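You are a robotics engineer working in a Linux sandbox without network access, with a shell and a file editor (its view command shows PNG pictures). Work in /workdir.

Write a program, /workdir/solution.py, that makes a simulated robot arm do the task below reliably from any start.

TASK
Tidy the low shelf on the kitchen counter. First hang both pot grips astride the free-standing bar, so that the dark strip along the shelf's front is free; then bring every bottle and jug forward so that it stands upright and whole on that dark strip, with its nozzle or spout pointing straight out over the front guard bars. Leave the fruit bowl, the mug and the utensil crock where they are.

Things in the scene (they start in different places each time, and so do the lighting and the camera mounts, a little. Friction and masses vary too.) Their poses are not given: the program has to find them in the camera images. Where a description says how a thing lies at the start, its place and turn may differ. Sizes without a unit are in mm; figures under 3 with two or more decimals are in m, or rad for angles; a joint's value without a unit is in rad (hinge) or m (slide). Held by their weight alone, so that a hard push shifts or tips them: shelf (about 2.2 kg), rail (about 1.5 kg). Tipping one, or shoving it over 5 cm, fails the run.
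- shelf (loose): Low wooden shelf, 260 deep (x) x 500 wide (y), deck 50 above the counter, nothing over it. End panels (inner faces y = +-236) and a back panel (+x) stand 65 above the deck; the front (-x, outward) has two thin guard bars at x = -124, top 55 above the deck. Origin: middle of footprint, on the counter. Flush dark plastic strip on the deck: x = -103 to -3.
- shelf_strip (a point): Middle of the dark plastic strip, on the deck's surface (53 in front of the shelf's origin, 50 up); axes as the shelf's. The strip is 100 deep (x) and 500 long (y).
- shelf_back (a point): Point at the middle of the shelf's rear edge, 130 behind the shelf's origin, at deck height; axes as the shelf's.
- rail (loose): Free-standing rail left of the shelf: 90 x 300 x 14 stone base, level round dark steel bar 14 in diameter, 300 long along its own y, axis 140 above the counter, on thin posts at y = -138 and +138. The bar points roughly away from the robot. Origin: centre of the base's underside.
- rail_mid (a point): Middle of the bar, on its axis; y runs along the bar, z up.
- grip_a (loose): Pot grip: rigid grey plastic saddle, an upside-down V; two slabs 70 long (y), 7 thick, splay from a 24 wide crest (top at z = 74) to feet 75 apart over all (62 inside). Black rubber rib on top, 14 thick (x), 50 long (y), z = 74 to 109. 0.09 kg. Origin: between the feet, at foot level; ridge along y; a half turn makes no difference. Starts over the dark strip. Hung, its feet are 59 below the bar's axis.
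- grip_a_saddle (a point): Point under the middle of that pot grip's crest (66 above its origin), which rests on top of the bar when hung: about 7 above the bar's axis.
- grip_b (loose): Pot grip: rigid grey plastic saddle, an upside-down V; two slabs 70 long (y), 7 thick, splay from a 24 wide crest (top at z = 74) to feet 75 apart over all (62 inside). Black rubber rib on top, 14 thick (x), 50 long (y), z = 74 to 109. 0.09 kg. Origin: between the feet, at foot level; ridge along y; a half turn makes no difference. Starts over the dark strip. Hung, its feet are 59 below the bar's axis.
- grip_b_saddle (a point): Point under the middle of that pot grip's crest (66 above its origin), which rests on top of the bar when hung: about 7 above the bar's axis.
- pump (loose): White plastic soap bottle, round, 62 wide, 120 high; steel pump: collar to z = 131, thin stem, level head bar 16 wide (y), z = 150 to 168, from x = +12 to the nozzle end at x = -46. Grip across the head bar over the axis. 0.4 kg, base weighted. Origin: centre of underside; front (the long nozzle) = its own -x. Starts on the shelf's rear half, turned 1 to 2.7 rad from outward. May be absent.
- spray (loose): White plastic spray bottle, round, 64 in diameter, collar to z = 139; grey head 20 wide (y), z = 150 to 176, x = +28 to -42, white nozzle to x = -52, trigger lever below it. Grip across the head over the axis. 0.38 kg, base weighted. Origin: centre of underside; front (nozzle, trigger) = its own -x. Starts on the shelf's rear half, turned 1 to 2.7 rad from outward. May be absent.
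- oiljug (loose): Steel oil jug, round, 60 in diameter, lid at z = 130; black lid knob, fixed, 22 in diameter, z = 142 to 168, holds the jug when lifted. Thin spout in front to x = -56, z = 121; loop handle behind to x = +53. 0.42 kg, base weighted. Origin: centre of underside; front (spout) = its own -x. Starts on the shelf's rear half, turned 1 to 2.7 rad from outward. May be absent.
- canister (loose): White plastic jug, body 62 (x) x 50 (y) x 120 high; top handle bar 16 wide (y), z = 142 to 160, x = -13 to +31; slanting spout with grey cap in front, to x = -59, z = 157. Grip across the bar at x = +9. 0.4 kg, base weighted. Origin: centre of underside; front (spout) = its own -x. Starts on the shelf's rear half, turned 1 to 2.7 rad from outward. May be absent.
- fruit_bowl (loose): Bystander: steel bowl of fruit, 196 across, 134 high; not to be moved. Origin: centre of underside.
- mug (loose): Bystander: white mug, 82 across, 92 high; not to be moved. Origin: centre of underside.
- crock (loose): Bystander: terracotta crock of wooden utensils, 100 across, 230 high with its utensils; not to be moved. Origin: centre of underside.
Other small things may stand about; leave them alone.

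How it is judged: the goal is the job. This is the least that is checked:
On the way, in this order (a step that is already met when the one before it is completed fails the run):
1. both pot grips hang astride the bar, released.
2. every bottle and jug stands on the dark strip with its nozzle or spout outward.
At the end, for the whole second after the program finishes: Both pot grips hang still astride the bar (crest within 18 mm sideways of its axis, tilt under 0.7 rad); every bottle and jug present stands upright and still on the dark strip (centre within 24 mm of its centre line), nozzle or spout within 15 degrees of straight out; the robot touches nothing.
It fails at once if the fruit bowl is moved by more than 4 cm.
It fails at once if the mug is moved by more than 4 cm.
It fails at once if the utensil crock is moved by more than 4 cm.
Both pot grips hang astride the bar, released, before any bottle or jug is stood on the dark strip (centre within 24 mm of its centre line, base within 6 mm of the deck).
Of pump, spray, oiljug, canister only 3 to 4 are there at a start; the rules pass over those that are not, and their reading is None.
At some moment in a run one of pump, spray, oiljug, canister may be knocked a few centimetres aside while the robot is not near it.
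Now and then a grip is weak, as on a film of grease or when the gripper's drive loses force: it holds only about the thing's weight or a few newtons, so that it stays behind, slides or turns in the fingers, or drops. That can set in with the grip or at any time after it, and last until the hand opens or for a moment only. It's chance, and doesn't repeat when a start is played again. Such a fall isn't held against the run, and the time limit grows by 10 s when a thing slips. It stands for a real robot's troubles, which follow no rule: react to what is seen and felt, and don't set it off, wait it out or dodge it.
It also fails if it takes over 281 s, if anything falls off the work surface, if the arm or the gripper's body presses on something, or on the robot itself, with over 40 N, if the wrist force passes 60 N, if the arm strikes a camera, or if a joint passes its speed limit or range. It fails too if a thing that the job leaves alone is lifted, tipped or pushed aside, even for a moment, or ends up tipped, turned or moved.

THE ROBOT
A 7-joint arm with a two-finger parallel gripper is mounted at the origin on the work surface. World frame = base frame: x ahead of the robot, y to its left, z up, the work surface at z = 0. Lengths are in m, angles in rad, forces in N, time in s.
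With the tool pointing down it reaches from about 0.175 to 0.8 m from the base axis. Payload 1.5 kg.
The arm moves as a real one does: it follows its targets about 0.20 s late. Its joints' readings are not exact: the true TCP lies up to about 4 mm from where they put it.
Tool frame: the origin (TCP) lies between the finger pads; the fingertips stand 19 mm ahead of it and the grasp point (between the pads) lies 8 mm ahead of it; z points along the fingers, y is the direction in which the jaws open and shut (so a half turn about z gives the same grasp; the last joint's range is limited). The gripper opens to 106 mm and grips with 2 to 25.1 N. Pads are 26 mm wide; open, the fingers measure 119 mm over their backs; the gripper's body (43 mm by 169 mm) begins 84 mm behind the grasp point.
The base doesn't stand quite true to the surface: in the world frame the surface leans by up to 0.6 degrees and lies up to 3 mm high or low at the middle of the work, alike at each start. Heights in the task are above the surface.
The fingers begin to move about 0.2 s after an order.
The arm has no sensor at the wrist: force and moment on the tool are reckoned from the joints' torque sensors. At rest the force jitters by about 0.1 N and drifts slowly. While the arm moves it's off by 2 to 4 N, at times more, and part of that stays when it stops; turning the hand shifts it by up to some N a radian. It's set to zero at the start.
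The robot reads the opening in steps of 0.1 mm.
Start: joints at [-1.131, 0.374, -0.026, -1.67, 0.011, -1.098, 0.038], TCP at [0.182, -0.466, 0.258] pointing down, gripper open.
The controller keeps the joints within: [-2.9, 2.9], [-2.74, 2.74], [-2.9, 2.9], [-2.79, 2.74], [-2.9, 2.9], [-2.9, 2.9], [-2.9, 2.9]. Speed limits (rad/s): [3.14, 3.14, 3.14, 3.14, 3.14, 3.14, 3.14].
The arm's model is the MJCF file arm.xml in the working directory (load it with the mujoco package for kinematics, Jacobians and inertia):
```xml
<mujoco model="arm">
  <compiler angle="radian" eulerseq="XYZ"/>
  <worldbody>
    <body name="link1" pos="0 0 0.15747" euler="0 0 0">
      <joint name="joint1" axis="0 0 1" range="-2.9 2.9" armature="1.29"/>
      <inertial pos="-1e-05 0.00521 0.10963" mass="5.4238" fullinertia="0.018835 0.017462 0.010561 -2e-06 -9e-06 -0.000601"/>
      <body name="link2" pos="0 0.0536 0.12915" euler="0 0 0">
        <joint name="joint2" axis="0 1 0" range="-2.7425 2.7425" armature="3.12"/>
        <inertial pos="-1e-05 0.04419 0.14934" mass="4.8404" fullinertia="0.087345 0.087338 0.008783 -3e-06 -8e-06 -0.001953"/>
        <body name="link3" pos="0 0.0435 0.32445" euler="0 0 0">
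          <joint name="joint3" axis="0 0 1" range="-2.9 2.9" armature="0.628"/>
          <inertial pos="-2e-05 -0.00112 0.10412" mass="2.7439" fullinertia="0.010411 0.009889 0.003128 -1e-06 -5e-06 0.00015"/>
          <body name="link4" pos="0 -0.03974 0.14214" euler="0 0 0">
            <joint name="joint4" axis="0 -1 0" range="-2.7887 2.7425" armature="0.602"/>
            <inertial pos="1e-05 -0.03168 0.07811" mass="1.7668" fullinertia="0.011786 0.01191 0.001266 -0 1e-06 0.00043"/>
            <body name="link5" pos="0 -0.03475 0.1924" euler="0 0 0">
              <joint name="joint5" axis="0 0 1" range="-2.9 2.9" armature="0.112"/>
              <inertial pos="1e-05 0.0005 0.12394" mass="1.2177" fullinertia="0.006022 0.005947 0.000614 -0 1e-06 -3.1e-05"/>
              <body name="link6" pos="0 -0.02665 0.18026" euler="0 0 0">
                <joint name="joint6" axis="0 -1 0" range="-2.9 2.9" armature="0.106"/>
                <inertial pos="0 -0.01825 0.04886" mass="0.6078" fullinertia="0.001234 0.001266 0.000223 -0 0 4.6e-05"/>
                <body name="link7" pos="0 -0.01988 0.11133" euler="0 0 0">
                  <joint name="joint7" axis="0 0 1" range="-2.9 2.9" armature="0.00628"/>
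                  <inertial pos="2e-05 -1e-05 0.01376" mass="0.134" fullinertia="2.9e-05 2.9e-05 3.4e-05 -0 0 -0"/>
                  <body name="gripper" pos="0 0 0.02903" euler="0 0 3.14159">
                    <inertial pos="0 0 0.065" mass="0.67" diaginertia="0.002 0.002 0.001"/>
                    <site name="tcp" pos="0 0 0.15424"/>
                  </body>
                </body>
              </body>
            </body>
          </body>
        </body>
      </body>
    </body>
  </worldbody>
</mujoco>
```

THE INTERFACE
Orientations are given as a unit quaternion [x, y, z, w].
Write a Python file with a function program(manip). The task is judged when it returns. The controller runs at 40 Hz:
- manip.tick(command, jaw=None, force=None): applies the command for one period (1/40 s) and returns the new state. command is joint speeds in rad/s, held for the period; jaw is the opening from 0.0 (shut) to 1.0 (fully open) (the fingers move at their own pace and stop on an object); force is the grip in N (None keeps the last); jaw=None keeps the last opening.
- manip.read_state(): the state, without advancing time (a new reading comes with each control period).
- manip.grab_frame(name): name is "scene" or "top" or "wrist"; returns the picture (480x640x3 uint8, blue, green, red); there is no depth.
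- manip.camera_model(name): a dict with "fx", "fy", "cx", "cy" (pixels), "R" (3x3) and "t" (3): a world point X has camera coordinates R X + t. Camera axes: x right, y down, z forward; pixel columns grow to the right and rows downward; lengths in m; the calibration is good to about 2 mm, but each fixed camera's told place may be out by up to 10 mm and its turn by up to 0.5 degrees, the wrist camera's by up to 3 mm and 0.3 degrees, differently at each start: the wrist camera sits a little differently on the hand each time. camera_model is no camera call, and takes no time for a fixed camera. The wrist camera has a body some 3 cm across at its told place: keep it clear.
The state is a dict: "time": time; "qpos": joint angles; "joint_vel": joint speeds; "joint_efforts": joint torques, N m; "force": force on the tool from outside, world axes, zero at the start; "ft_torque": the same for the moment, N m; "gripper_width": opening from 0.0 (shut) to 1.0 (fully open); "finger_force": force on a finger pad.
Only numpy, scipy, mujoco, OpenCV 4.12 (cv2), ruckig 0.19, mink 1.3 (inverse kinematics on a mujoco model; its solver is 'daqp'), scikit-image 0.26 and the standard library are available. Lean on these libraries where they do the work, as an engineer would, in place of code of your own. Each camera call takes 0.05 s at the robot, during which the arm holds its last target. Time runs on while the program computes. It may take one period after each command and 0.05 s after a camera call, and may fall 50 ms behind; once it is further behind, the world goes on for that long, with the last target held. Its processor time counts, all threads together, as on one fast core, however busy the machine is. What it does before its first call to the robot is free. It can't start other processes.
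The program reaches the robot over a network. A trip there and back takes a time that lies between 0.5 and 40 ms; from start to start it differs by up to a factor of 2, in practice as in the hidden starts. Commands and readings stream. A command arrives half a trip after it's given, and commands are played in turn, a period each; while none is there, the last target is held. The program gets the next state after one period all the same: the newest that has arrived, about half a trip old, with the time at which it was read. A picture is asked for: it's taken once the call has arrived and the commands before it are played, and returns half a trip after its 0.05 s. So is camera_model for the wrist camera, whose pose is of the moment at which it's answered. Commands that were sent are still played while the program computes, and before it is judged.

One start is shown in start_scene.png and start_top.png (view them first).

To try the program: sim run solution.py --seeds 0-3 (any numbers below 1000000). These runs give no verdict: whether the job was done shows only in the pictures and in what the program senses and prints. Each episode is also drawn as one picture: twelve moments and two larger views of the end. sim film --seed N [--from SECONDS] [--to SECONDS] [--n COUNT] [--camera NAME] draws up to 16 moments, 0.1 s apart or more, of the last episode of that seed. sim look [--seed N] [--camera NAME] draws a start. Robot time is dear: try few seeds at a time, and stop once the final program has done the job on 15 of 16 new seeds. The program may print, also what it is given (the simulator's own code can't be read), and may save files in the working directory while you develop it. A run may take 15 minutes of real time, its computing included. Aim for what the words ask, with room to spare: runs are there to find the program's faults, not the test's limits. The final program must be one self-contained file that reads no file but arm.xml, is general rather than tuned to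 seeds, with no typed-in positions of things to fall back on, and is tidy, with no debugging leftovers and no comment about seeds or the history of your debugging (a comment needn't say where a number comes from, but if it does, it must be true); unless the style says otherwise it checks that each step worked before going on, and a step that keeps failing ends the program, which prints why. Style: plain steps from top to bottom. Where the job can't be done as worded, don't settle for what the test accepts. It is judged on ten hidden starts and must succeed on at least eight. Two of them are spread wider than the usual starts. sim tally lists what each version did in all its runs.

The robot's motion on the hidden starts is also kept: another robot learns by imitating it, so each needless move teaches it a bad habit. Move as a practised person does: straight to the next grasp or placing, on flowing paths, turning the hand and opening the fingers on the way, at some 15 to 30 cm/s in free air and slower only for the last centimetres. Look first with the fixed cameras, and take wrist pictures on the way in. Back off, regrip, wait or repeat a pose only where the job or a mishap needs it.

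View /workdir/start_scene.png

View /workdir/start_top.png

```bash
cd /workdir; ls -la; sim --help; sim run --help; sim look --help; sim film --help; nproc; python -V
```

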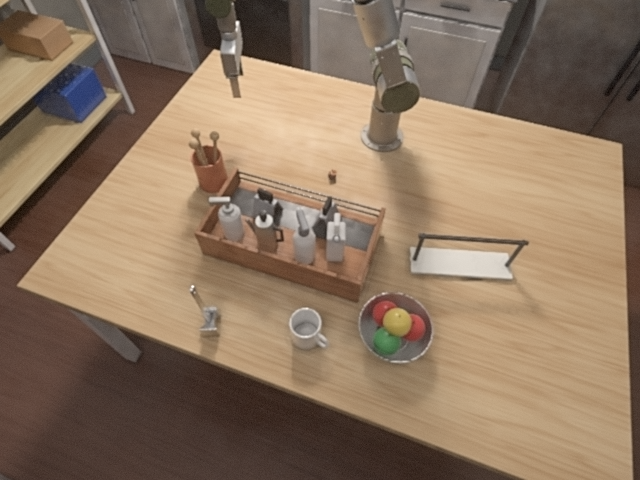

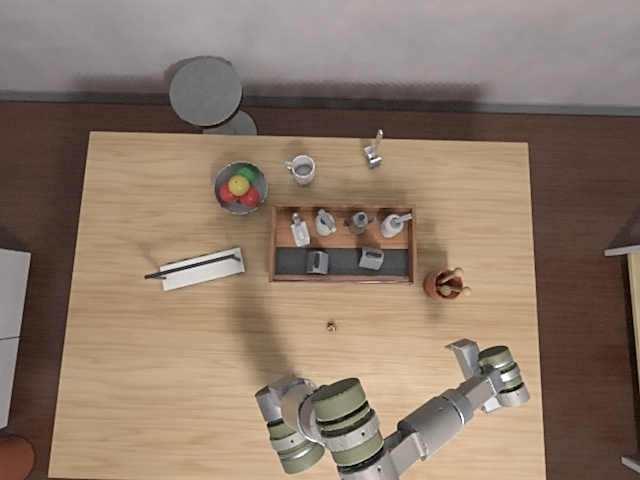

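```text
total 816
drwxr-xr-x  3 agent agent   4096 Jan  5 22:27 .
drwxr-xr-x 23 root  root    4096 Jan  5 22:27 ..
-rw-r--r--  1 agent agent   2411 Jan  1  1970 arm.xml
drwxr-xr-x  2 agent agent   4096 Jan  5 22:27 pics
-rw-r--r--  1 agent agent 415808 Jan  1  1970 start_scene.png
-rw-r--r--  1 agent agent 401400 Jan  1  1970 start_top.png
usage: sim [-h] {run,look,film,tally} ...

positional arguments:
  {run,look,film,tally}

options:
  -h, --help            show this help message and exit
usage: sim run [-h] [--seeds SEEDS] [--film] program

positional arguments:
  program

options:
  -h, --help     show this help message and exit
  --seeds SEEDS
  --film
usage: sim look [-h] [--seed SEED] [--camera CAMERA]

options:
  -h, --help       show this help message and exit
  --seed SEED
  --camera CAMERA
usage: sim film [-h] [--seed SEED] [--from START] [--to STOP] [--n N]
                [--camera CAMERA]

options:
  -h, --help       show this help message and exit
  --seed SEED
  --from START
  --to STOP
  --n N
  --camera CAMERA
4
Python 3.13.15
```

```bash
cd /workdir; mkdir -p dev data; cat > dev/probe0.py <<'E'
import numpy as np, cv2, pickle, time, os
def program(manip):
    d={}
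    for n in ("scene","top","wrist"):
        d[n]=(manip.grab_frame(n),manip.camera_model(n))
        m=d[n][1]; R=np.array(m['R']);t=np.array(m['t'])
        print(n,m['fx'],m['fy'],m['cx'],m['cy'],(-R.T@t).round(4),R.round(3).tolist())
    d['state']=manip.read_state(); print(d['state'])
    k=0
    while os.path.exists(f'data/s{k}.pkl'):k+=1
    pickle.dump(d,open(f'data/s{k}.pkl','wb')); print(k, os.getcwd())
E
time sim run dev/probe0.py --seeds 0; ls data pics; time sim look --seed 1; sim look --seed 1 --camera wrist; sim tally
```

```text
seed 0: ran (1.47 s)
  peaks (forces smoothed over 0.04 s; joint_speed as a share of its limit): {'wrist_N': 0.1, 'joint_speed': 0.0}
  printed:
    scene 432.8616404980436 432.8616404980436 317.764173061738 235.66682903300213 [1.2259 0.2065 1.1788] [[-0.347, 0.938, 0.005], [0.774, 0.289, -0.563], [-0.529, -0.191, -0.826]]
    top 369.9699976116513 369.9699976116513 317.009279160169 239.0695045589233 [ 0.3823 -0.0508  1.3502] [[-0.01, -1.0, 0.007], [-0.99, 0.009, -0.139], [0.139, -0.008, -0.99]]
    wrist 468.9590401068187 468.9590401068187 317.82785157433403 237.09372753506375 [ 0.1894 -0.5513  0.3872] [[-0.931, -0.365, -0.001], [-0.348, 0.887, 0.304], [-0.11, 0.284, -0.953]]
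    {'time': 0.175, 'qpos': array([-1.13069309,  0.38077367, -0.02525669, -1.66963466,  0.01271275,
           -1.09845116,  0.03776579]), 'joint_vel': array([-0.00203038,  0.00178953, -0.00106427, -0.00076733, -0.00279564,
           -0.00030912, -0.00127677]), 'joint_efforts': array([ 8.80757372e-02, -2.34218130e+01, -1.56872475e+00,  1.04407877e+01,
           -6.17251556e-01,  2.68486998e-02, -1.51470123e-02]), 'force': array([-0.04561303,  0.00035679,  0.11926513]), 'ft_torque': array([-0.01393206,  0.01443916, -0.00830868]), 'finger_force': 0.0, 'gripper_width': 0.9996131345536893}
    0 /workdir
1 run
data:
s0.pkl

pics:
picture: /workdir/pics/look_1.png
picture: /workdir/pics/look_2.png
version 1, dev/probe0.py: 1 runs, on seeds 0; peak wrist force 0 N, highest fall 0 mm, largest shift of a thing to be left alone 0 mm
The program as it stands hasn't run.

real	0m5.602s
user	0m0.047s
sys	0m0.012s

real	0m3.022s
user	0m0.043s
sys	0m0.007s
```

```bash
cd /workdir; sim run dev/probe0.py --seeds 1-11 | grep -E "seed|scene|top|wrist |workdir"; python -c "
import pickle,cv2,numpy as np
for cam,(x0,x1,y0,y1) in (('top',(100,520,110,390)),('scene',(140,560,100,380))):
  ims=[cv2.resize(pickle.load(open(f'data/s{k}.pkl','rb'))[cam][0][y0:y1,x0:x1],None,fx=1.5,fy=1.5,interpolation=cv2.INTER_CUBIC) for k in range(12)]
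  cv2.imwrite(f'pics/all_{cam}.png',np.vstack([np.hstack(ims[i:i+3]) for i in range(0,12,3)]))
"
```

View /workdir/pics/all_top.png

View /workdir/pics/all_scene.png

View /workdir/pics/look_2.png

```text
seed 1: ran (1.49 s)
    scene 432.8616404980436 432.8616404980436 317.764173061738 235.66682903300213 [1.2304 0.186  1.1367] [[-0.311, 0.95, 0.003], [0.782, 0.258, -0.567], [-0.54, -0.174, -0.824]]
    top 369.9699976116513 369.9699976116513 317.009279160169 239.0695045589233 [ 0.3598 -0.0386  1.3681] [[-0.02, -1.0, -0.001], [-0.989, 0.02, -0.147], [0.147, -0.002, -0.989]]
    wrist 468.9590401068187 468.9590401068187 317.82785157433403 237.09372753506375 [ 0.1894 -0.5513  0.3872] [[-0.931, -0.365, -0.001], [-0.348, 0.887, 0.304], [-0.11, 0.284, -0.953]]
    1 /workdir
seed 2: ran (1.47 s)
    scene 432.8616404980436 432.8616404980436 317.764173061738 235.66682903300213 [1.2439 0.2158 1.1606] [[-0.345, 0.938, -0.014], [0.775, 0.277, -0.569], [-0.53, -0.207, -0.822]]
    top 369.9699976116513 369.9699976116513 317.009279160169 239.0695045589233 [ 0.3748 -0.0235  1.3778] [[0.014, -0.999, 0.029], [-0.989, -0.018, -0.145], [0.145, -0.027, -0.989]]
    wrist 468.9590401068187 468.9590401068187 317.82785157433403 237.09372753506375 [ 0.1894 -0.5513  0.3872] [[-0.931, -0.365, -0.001], [-0.348, 0.887, 0.304], [-0.11, 0.284, -0.953]]
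    2 /workdir
seed 3: ran (1.49 s)
    scene 432.8616404980436 432.8616404980436 317.764173061738 235.66682903300213 [1.2444 0.2012 1.1622] [[-0.339, 0.941, -0.011], [0.778, 0.274, -0.566], [-0.529, -0.201, -0.824]]
    top 369.9699976116513 369.9699976116513 317.009279160169 239.0695045589233 [ 0.3873 -0.04    1.3779] [[0.023, -1.0, 0.001], [-0.993, -0.023, -0.116], [0.116, 0.001, -0.993]]
    wrist 468.9590401068187 468.9590401068187 317.82785157433403 237.09372753506375 [ 0.1894 -0.5513  0.3872] [[-0.931, -0.365, -0.001], [-0.348, 0.887, 0.304], [-0.11, 0.284, -0.953]]
    3 /workdir
seed 4: ran (1.48 s)
    scene 432.8616404980436 432.8616404980436 317.764173061738 235.66682903300213 [1.2416 0.2251 1.1651] [[-0.325, 0.946, -0.009], [0.769, 0.259, -0.584], [-0.55, -0.197, -0.812]]
    top 369.9699976116513 369.9699976116513 317.009279160169 239.0695045589233 [ 0.3617 -0.0523  1.3698] [[0.009, -1.0, -0.008], [-0.989, -0.008, -0.149], [0.149, 0.009, -0.989]]
    wrist 468.9590401068187 468.9590401068187 317.82785157433403 237.09372753506375 [ 0.1894 -0.5513  0.3872] [[-0.931, -0.365, -0.001], [-0.348, 0.887, 0.304], [-0.11, 0.284, -0.953]]
    4 /workdir
seed 5: ran (1.48 s)
    scene 432.8616404980436 432.8616404980436 317.764173061738 235.66682903300213 [1.2341 0.1967 1.1631] [[-0.364, 0.931, 0.007], [0.767, 0.304, -0.565], [-0.528, -0.2, -0.825]]
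    top 369.9699976116513 369.9699976116513 317.009279160169 239.0695045589233 [ 0.3718 -0.0281  1.3585] [[-0.019, -1.0, 0.021], [-0.991, 0.016, -0.136], [0.136, -0.023, -0.99]]
    wrist 468.9590401068187 468.9590401068187 317.82785157433403 237.09372753506375 [ 0.1894 -0.5513  0.3872] [[-0.931, -0.365, -0.001], [-0.348, 0.887, 0.304], [-0.11, 0.284, -0.953]]
    5 /workdir
seed 6: ran (1.49 s)
    scene 432.8616404980436 432.8616404980436 317.764173061738 235.66682903300213 [1.2285 0.204  1.1708] [[-0.33, 0.944, -0.004], [0.784, 0.271, -0.559], [-0.527, -0.187, -0.829]]
    top 369.9699976116513 369.9699976116513 317.009279160169 239.0695045589233 [ 0.3972 -0.0531  1.3639] [[0.014, -1.0, 0.011], [-0.992, -0.015, -0.126], [0.126, -0.009, -0.992]]
    wrist 468.9590401068187 468.9590401068187 317.82785157433403 237.09372753506375 [ 0.1894 -0.5513  0.3872] [[-0.931, -0.365, -0.001], [-0.348, 0.887, 0.304], [-0.11, 0.284, -0.953]]
    6 /workdir
seed 7: ran (1.47 s)
    scene 432.8616404980436 432.8616404980436 317.764173061738 235.66682903300213 [1.219  0.1924 1.1374] [[-0.323, 0.946, -0.017], [0.782, 0.257, -0.569], [-0.534, -0.197, -0.822]]
    top 369.9699976116513 369.9699976116513 317.009279160169 239.0695045589233 [ 0.3556 -0.0502  1.3532] [[0.031, -0.999, -0.005], [-0.988, -0.03, -0.155], [0.154, 0.01, -0.988]]
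    wrist 468.9590401068187 468.9590401068187 317.82785157433403 237.09372753506375 [ 0.1894 -0.5513  0.3872] [[-0.931, -0.365, -0.001], [-0.348, 0.887, 0.304], [-0.11, 0.284, -0.953]]
    7 /workdir
seed 8: ran (1.48 s)
    scene 432.8616404980436 432.8616404980436 317.764173061738 235.66682903300213 [1.2614 0.2079 1.1367] [[-0.329, 0.944, -0.02], [0.761, 0.252, -0.598], [-0.56, -0.212, -0.801]]
    top 369.9699976116513 369.9699976116513 317.009279160169 239.0695045589233 [ 0.3938 -0.0333  1.3672] [[0.022, -0.999, 0.032], [-0.992, -0.025, -0.125], [0.125, -0.029, -0.992]]
    wrist 468.9590401068187 468.9590401068187 317.82785157433403 237.09372753506375 [ 0.1894 -0.5513  0.3872] [[-0.931, -0.365, -0.001], [-0.348, 0.887, 0.304], [-0.11, 0.284, -0.953]]
    8 /workdir
seed 9: ran (1.49 s)
    scene 432.8616404980436 432.8616404980436 317.764173061738 235.66682903300213 [1.231  0.2155 1.1496] [[-0.35, 0.937, 0.002], [0.77, 0.289, -0.569], [-0.534, -0.198, -0.822]]
    top 369.9699976116513 369.9699976116513 317.009279160169 239.0695045589233 [ 0.3748 -0.0383  1.3747] [[-0.029, -1.0, 0.006], [-0.988, 0.027, -0.149], [0.149, -0.011, -0.989]]
    wrist 468.9590401068187 468.9590401068187 317.82785157433403 237.09372753506375 [ 0.1894 -0.5513  0.3872] [[-0.931, -0.365, -0.001], [-0.348, 0.887, 0.304], [-0.11, 0.284, -0.953]]
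    9 /workdir
seed 10: ran (1.47 s)
    scene 432.8616404980436 432.8616404980436 317.764173061738 235.66682903300213 [1.229  0.2149 1.1618] [[-0.349, 0.937, -0.002], [0.784, 0.29, -0.549], [-0.514, -0.193, -0.836]]
    top 369.9699976116513 369.9699976116513 317.009279160169 239.0695045589233 [ 0.399  -0.0519  1.3792] [[0.023, -1.0, 0.011], [-0.994, -0.024, -0.103], [0.103, -0.008, -0.995]]
    wrist 468.9590401068187 468.9590401068187 317.82785157433403 237.09372753506375 [ 0.1894 -0.5513  0.3872] [[-0.931, -0.365, -0.001], [-0.348, 0.887, 0.304], [-0.11, 0.284, -0.953]]
    11 /workdir
seed 11: ran (1.47 s)
    scene 432.8616404980436 432.8616404980436 317.764173061738 235.66682903300213 [1.2199 0.2239 1.1607] [[-0.364, 0.931, -0.004], [0.764, 0.296, -0.574], [-0.533, -0.212, -0.819]]
    top 369.9699976116513 369.9699976116513 317.009279160169 239.0695045589233 [ 0.3667 -0.0481  1.3803] [[-0.005, -1.0, -0.008], [-0.99, 0.006, -0.139], [0.139, 0.007, -0.99]]
    wrist 468.9590401068187 468.9590401068187 317.82785157433403 237.09372753506375 [ 0.1894 -0.5513  0.3872] [[-0.931, -0.365, -0.001], [-0.348, 0.887, 0.304], [-0.11, 0.284, -0.953]]
    10 /workdir
```

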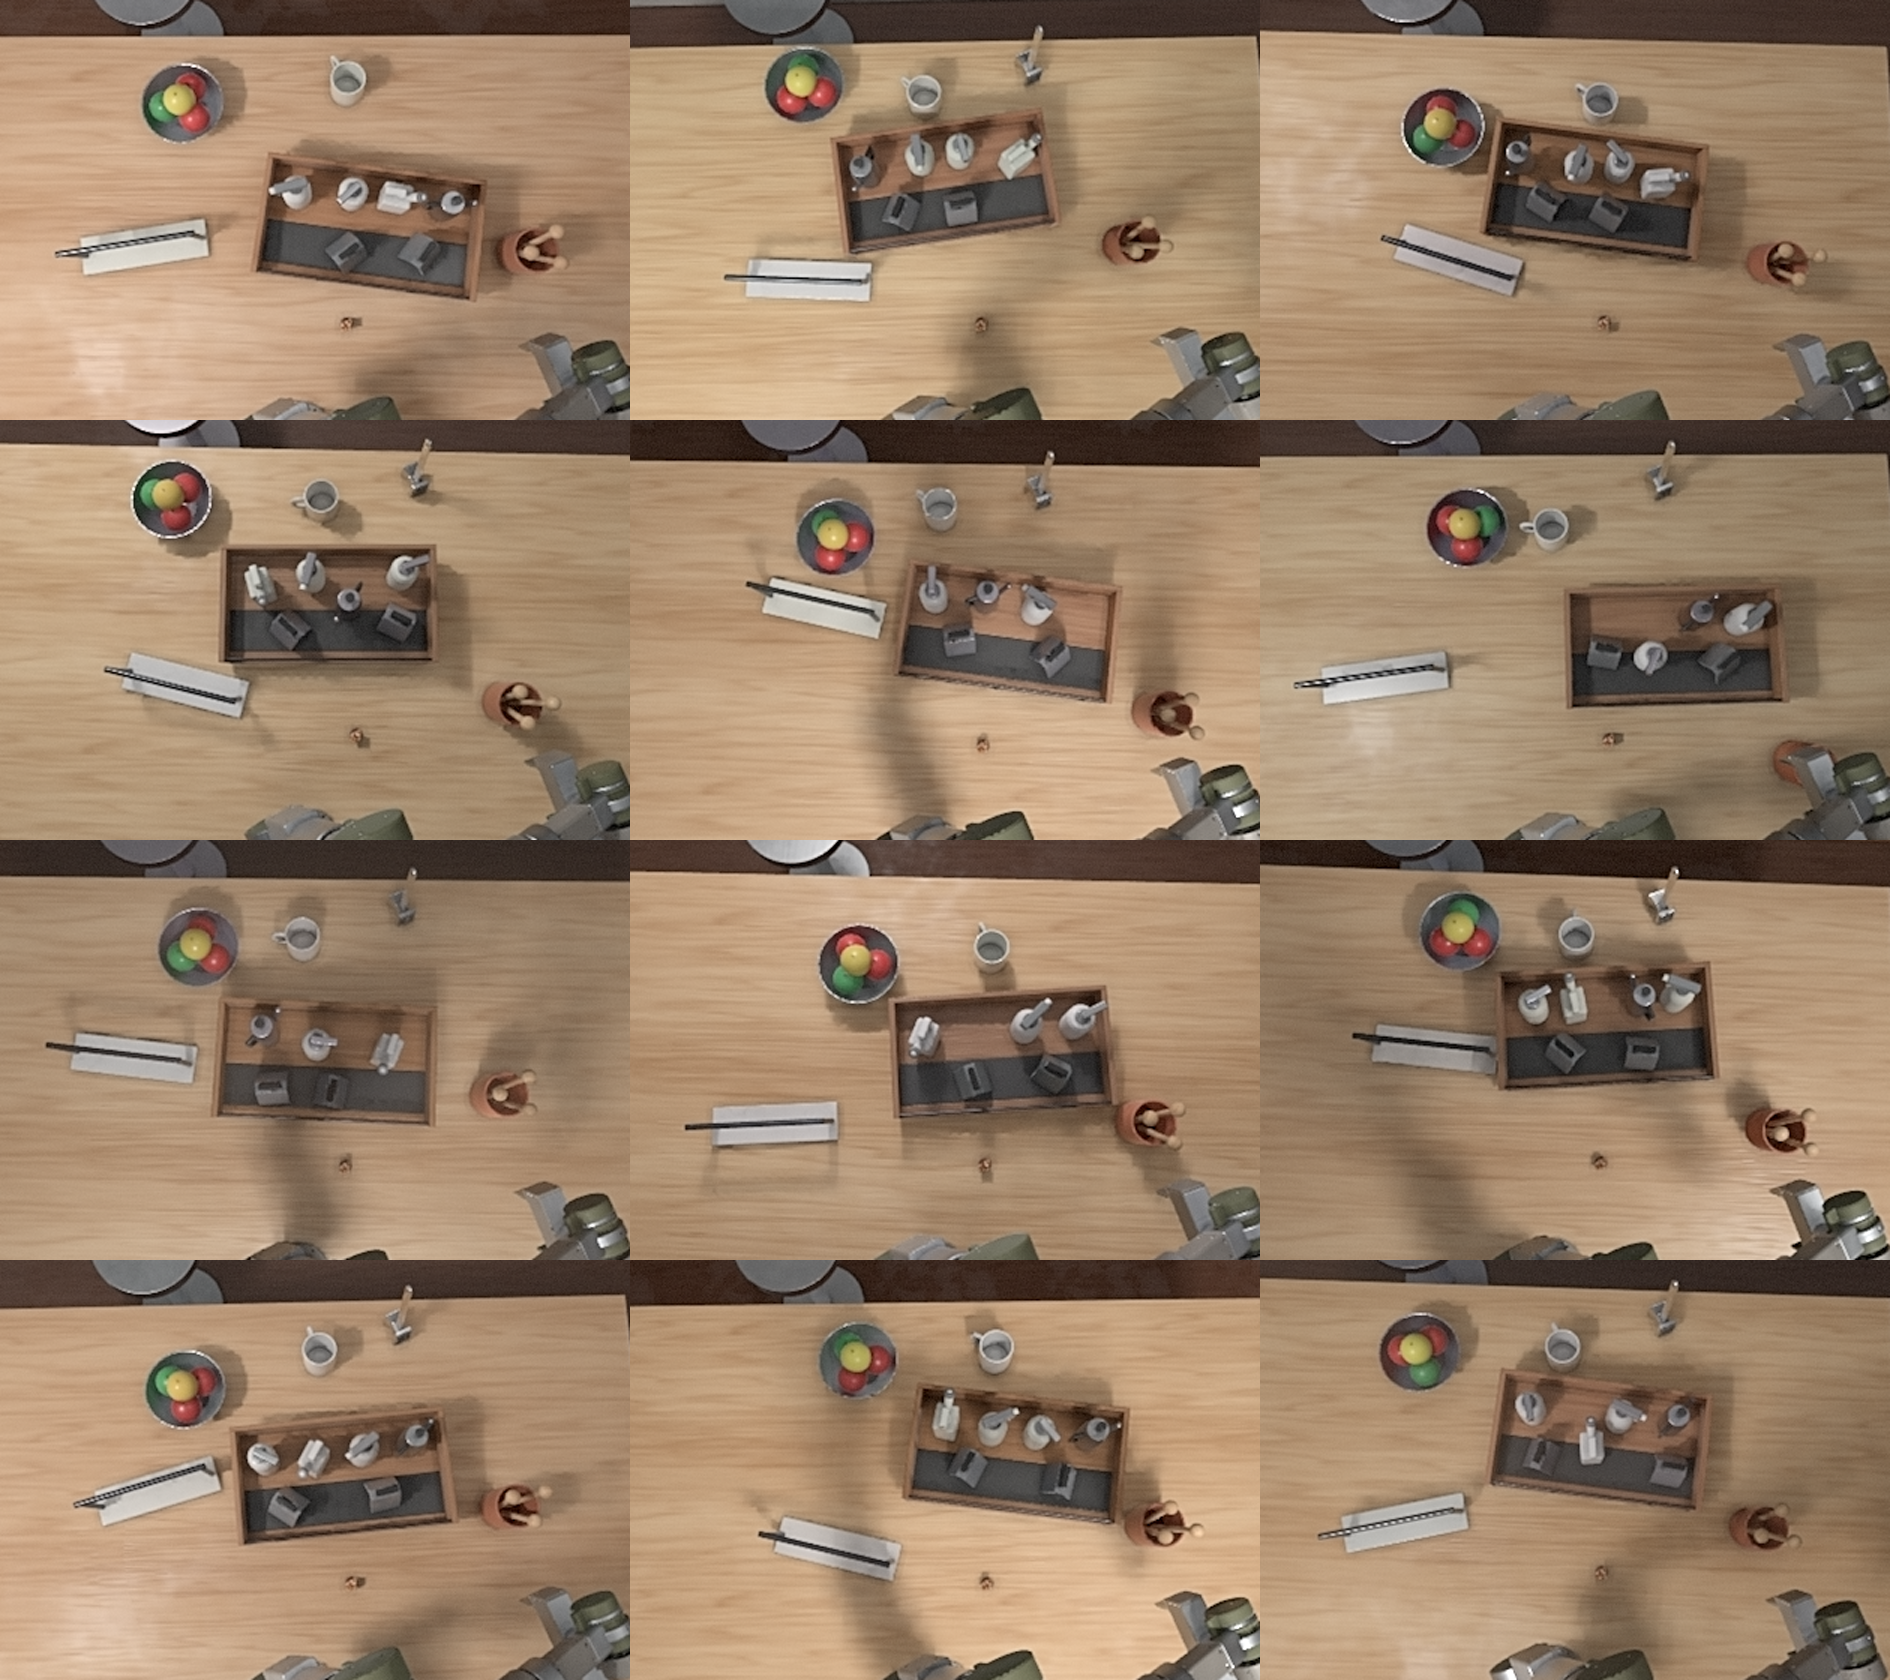

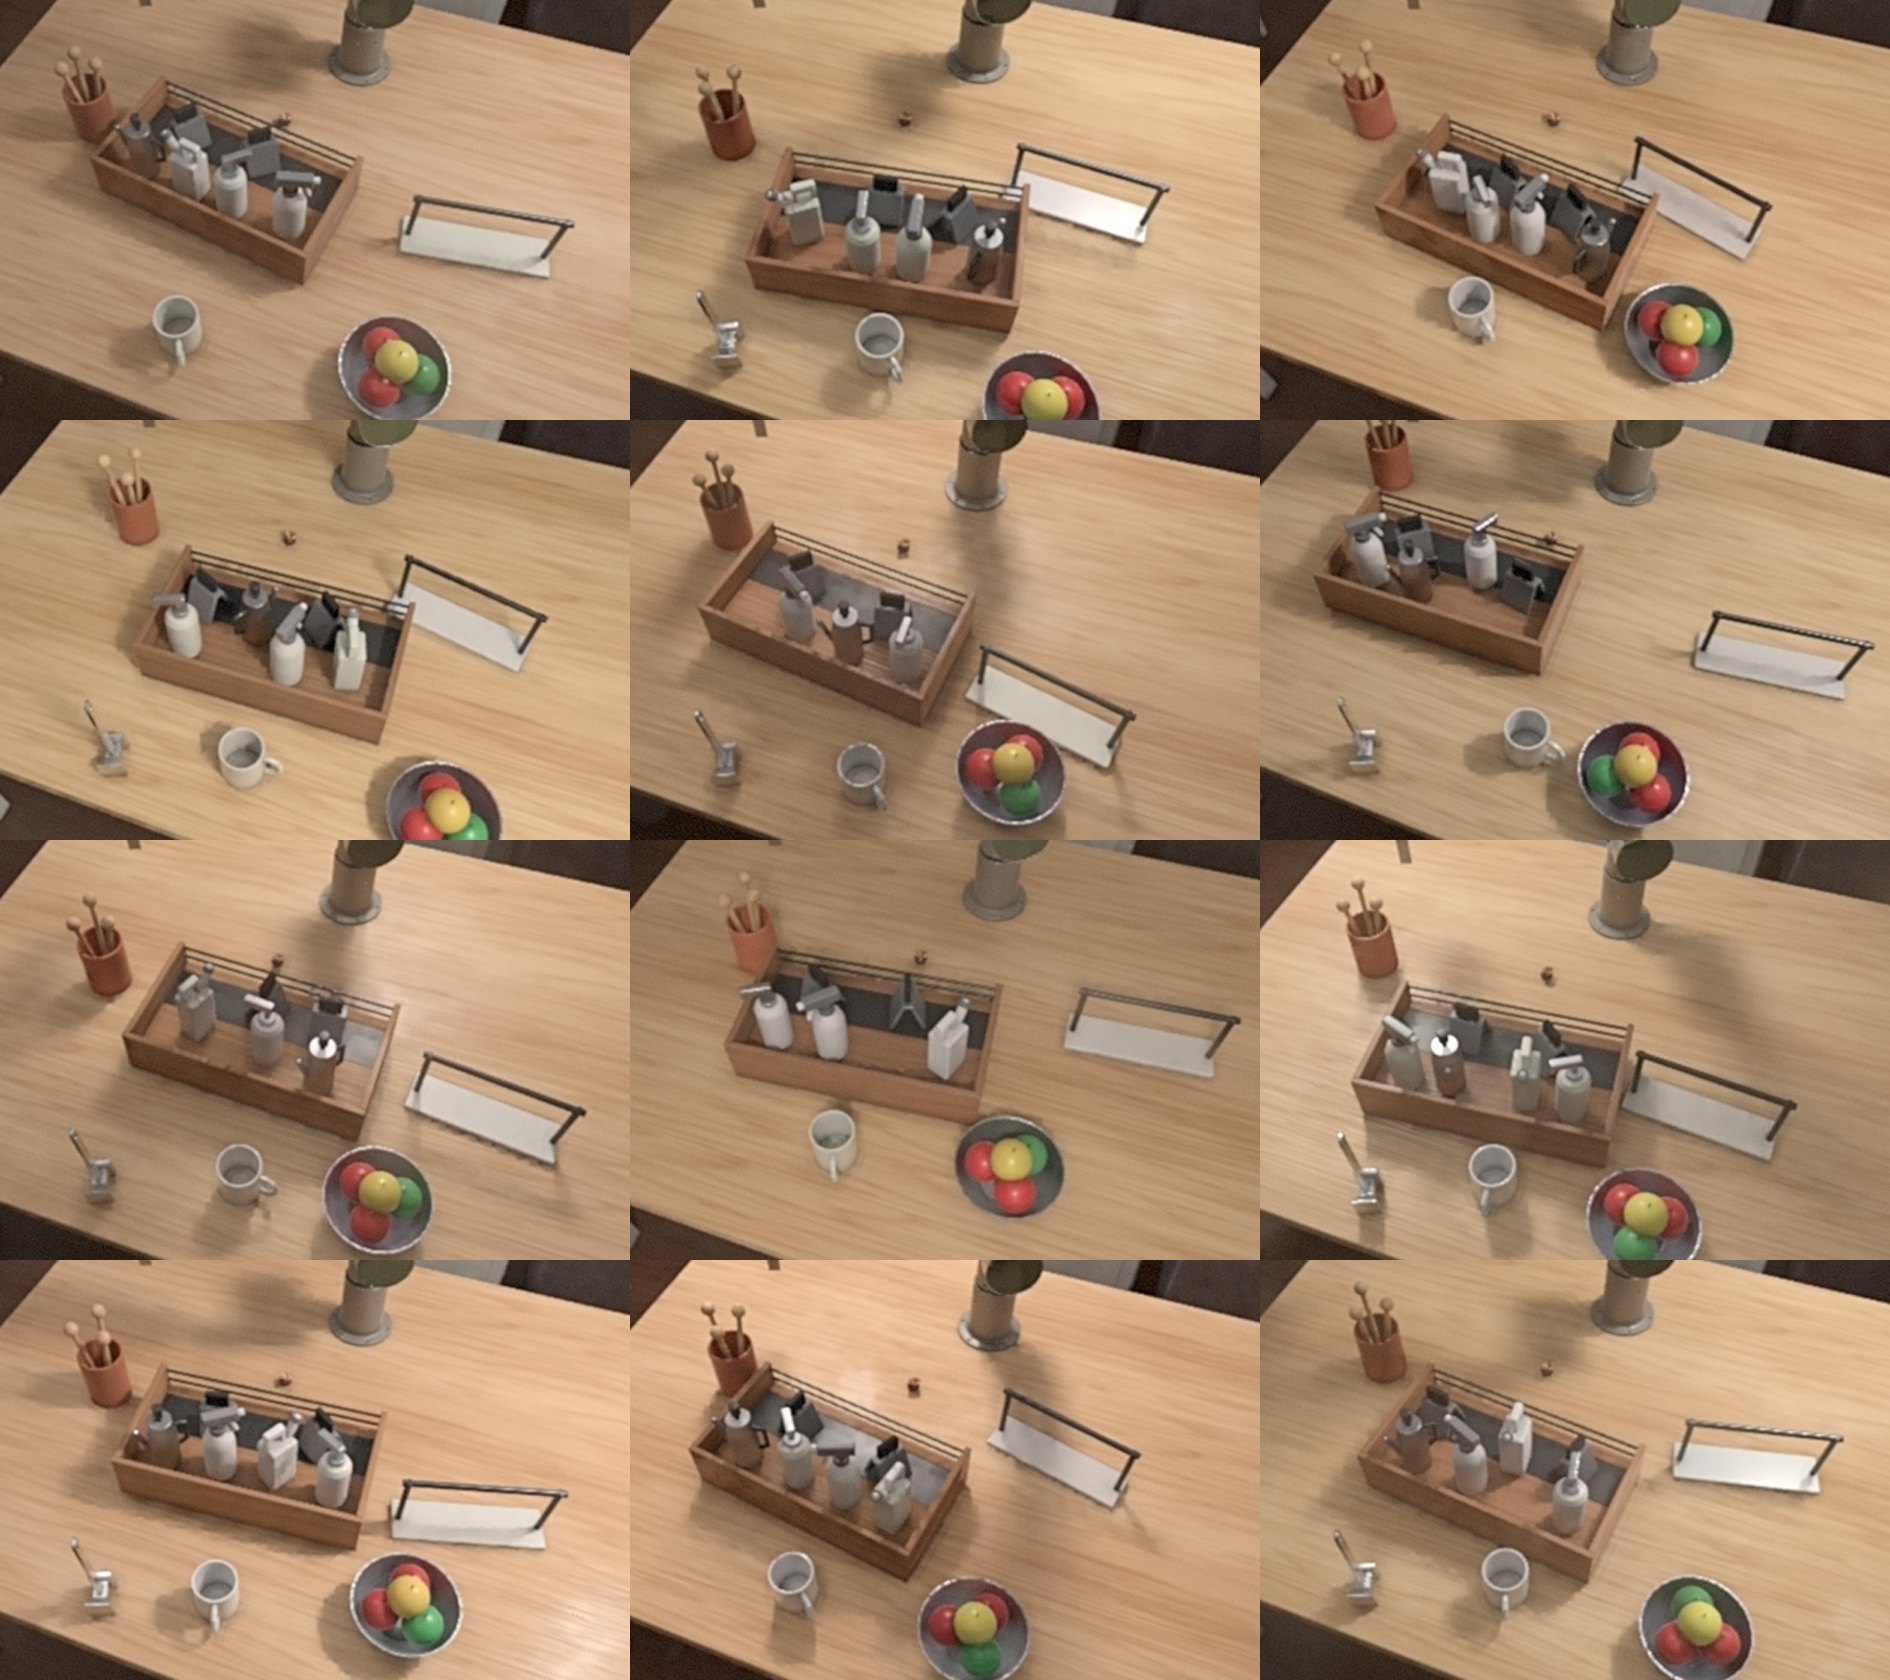

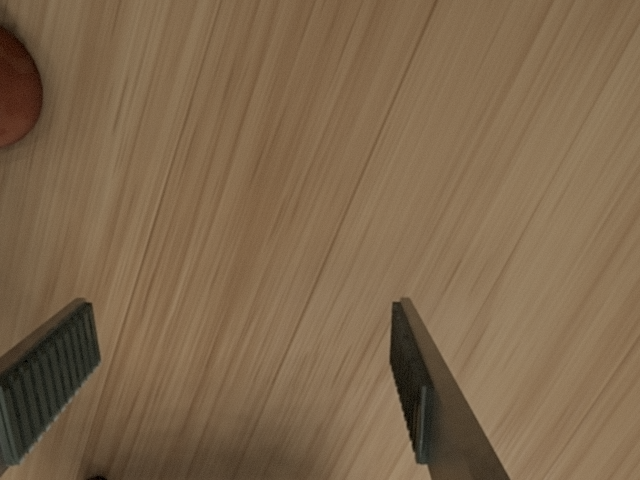

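```bash
cd /workdir; cat > dev/k.py <<'E'
import mujoco,numpy as np,pickle
np.set_printoptions(precision=4,suppress=True)
m=mujoco.MjModel.from_xml_path('arm.xml');d=mujoco.MjData(m)
for k in range(4):
    s=pickle.load(open(f'data/s{k}.pkl','rb'))
    d.qpos[:]=s['state']['qpos'];mujoco.mj_kinematics(m,d)
    p=d.site_xpos[0];R=d.site_xmat[0].reshape(3,3)
    c=s['wrist'][1];Rc=np.array(c['R']);t=np.array(c['t'])
    print(s['state']['qpos'],p,c.keys());print(R.T@(-Rc.T@t-p));print(R.T@Rc.T)
print(R)
E
python dev/k.py; python -c "
import pickle,cv2,numpy as np
ims=[pickle.load(open(f'data/s{k}.pkl','rb'))['wrist'][0] for k in (0,2,3,5,7,8)]
cv2.imwrite('pics/a.png',np.vstack([np.hstack(ims[:3]),np.hstack(ims[3:])]))"
```

View /workdir/pics/a.png

```text
[-1.1307  0.3808 -0.0253 -1.6696  0.0127 -1.0985  0.0378] [ 0.183  -0.4651  0.2539] dict_keys(['fx', 'fy', 'cx', 'cy', 'R', 't'])
[ 0.0817  0.0252 -0.1339]
[[ 0.0009 -0.9547 -0.2975]
 [ 1.      0.0008  0.0005]
 [-0.0002 -0.2975  0.9547]]
[-1.1307  0.3808 -0.0253 -1.6697  0.0127 -1.0984  0.0378] [ 0.1829 -0.4651  0.2539] dict_keys(['fx', 'fy', 'cx', 'cy', 'R', 't'])
[ 0.0817  0.0252 -0.1339]
[[ 0.001  -0.9547 -0.2974]
 [ 1.      0.0009  0.0005]
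 [-0.0002 -0.2974  0.9547]]
[-1.1307  0.3808 -0.0252 -1.6697  0.0127 -1.0984  0.0378] [ 0.183  -0.4651  0.2539] dict_keys(['fx', 'fy', 'cx', 'cy', 'R', 't'])
[ 0.0817  0.0252 -0.1339]
[[ 0.0009 -0.9547 -0.2975]
 [ 1.      0.0008  0.0005]
 [-0.0002 -0.2975  0.9547]]
[-1.1307  0.3808 -0.0253 -1.6697  0.0127 -1.0985  0.0378] [ 0.1829 -0.4651  0.2539] dict_keys(['fx', 'fy', 'cx', 'cy', 'R', 't'])
[ 0.0817  0.0251 -0.1339]
[[ 0.001  -0.9547 -0.2975]
 [ 1.      0.0009  0.0004]
 [-0.0002 -0.2975  0.9547]]
[[ 0.3644 -0.9313 -0.0012]
 [-0.9312 -0.3644  0.0073]
 [-0.0073 -0.0016 -1.    ]]
```

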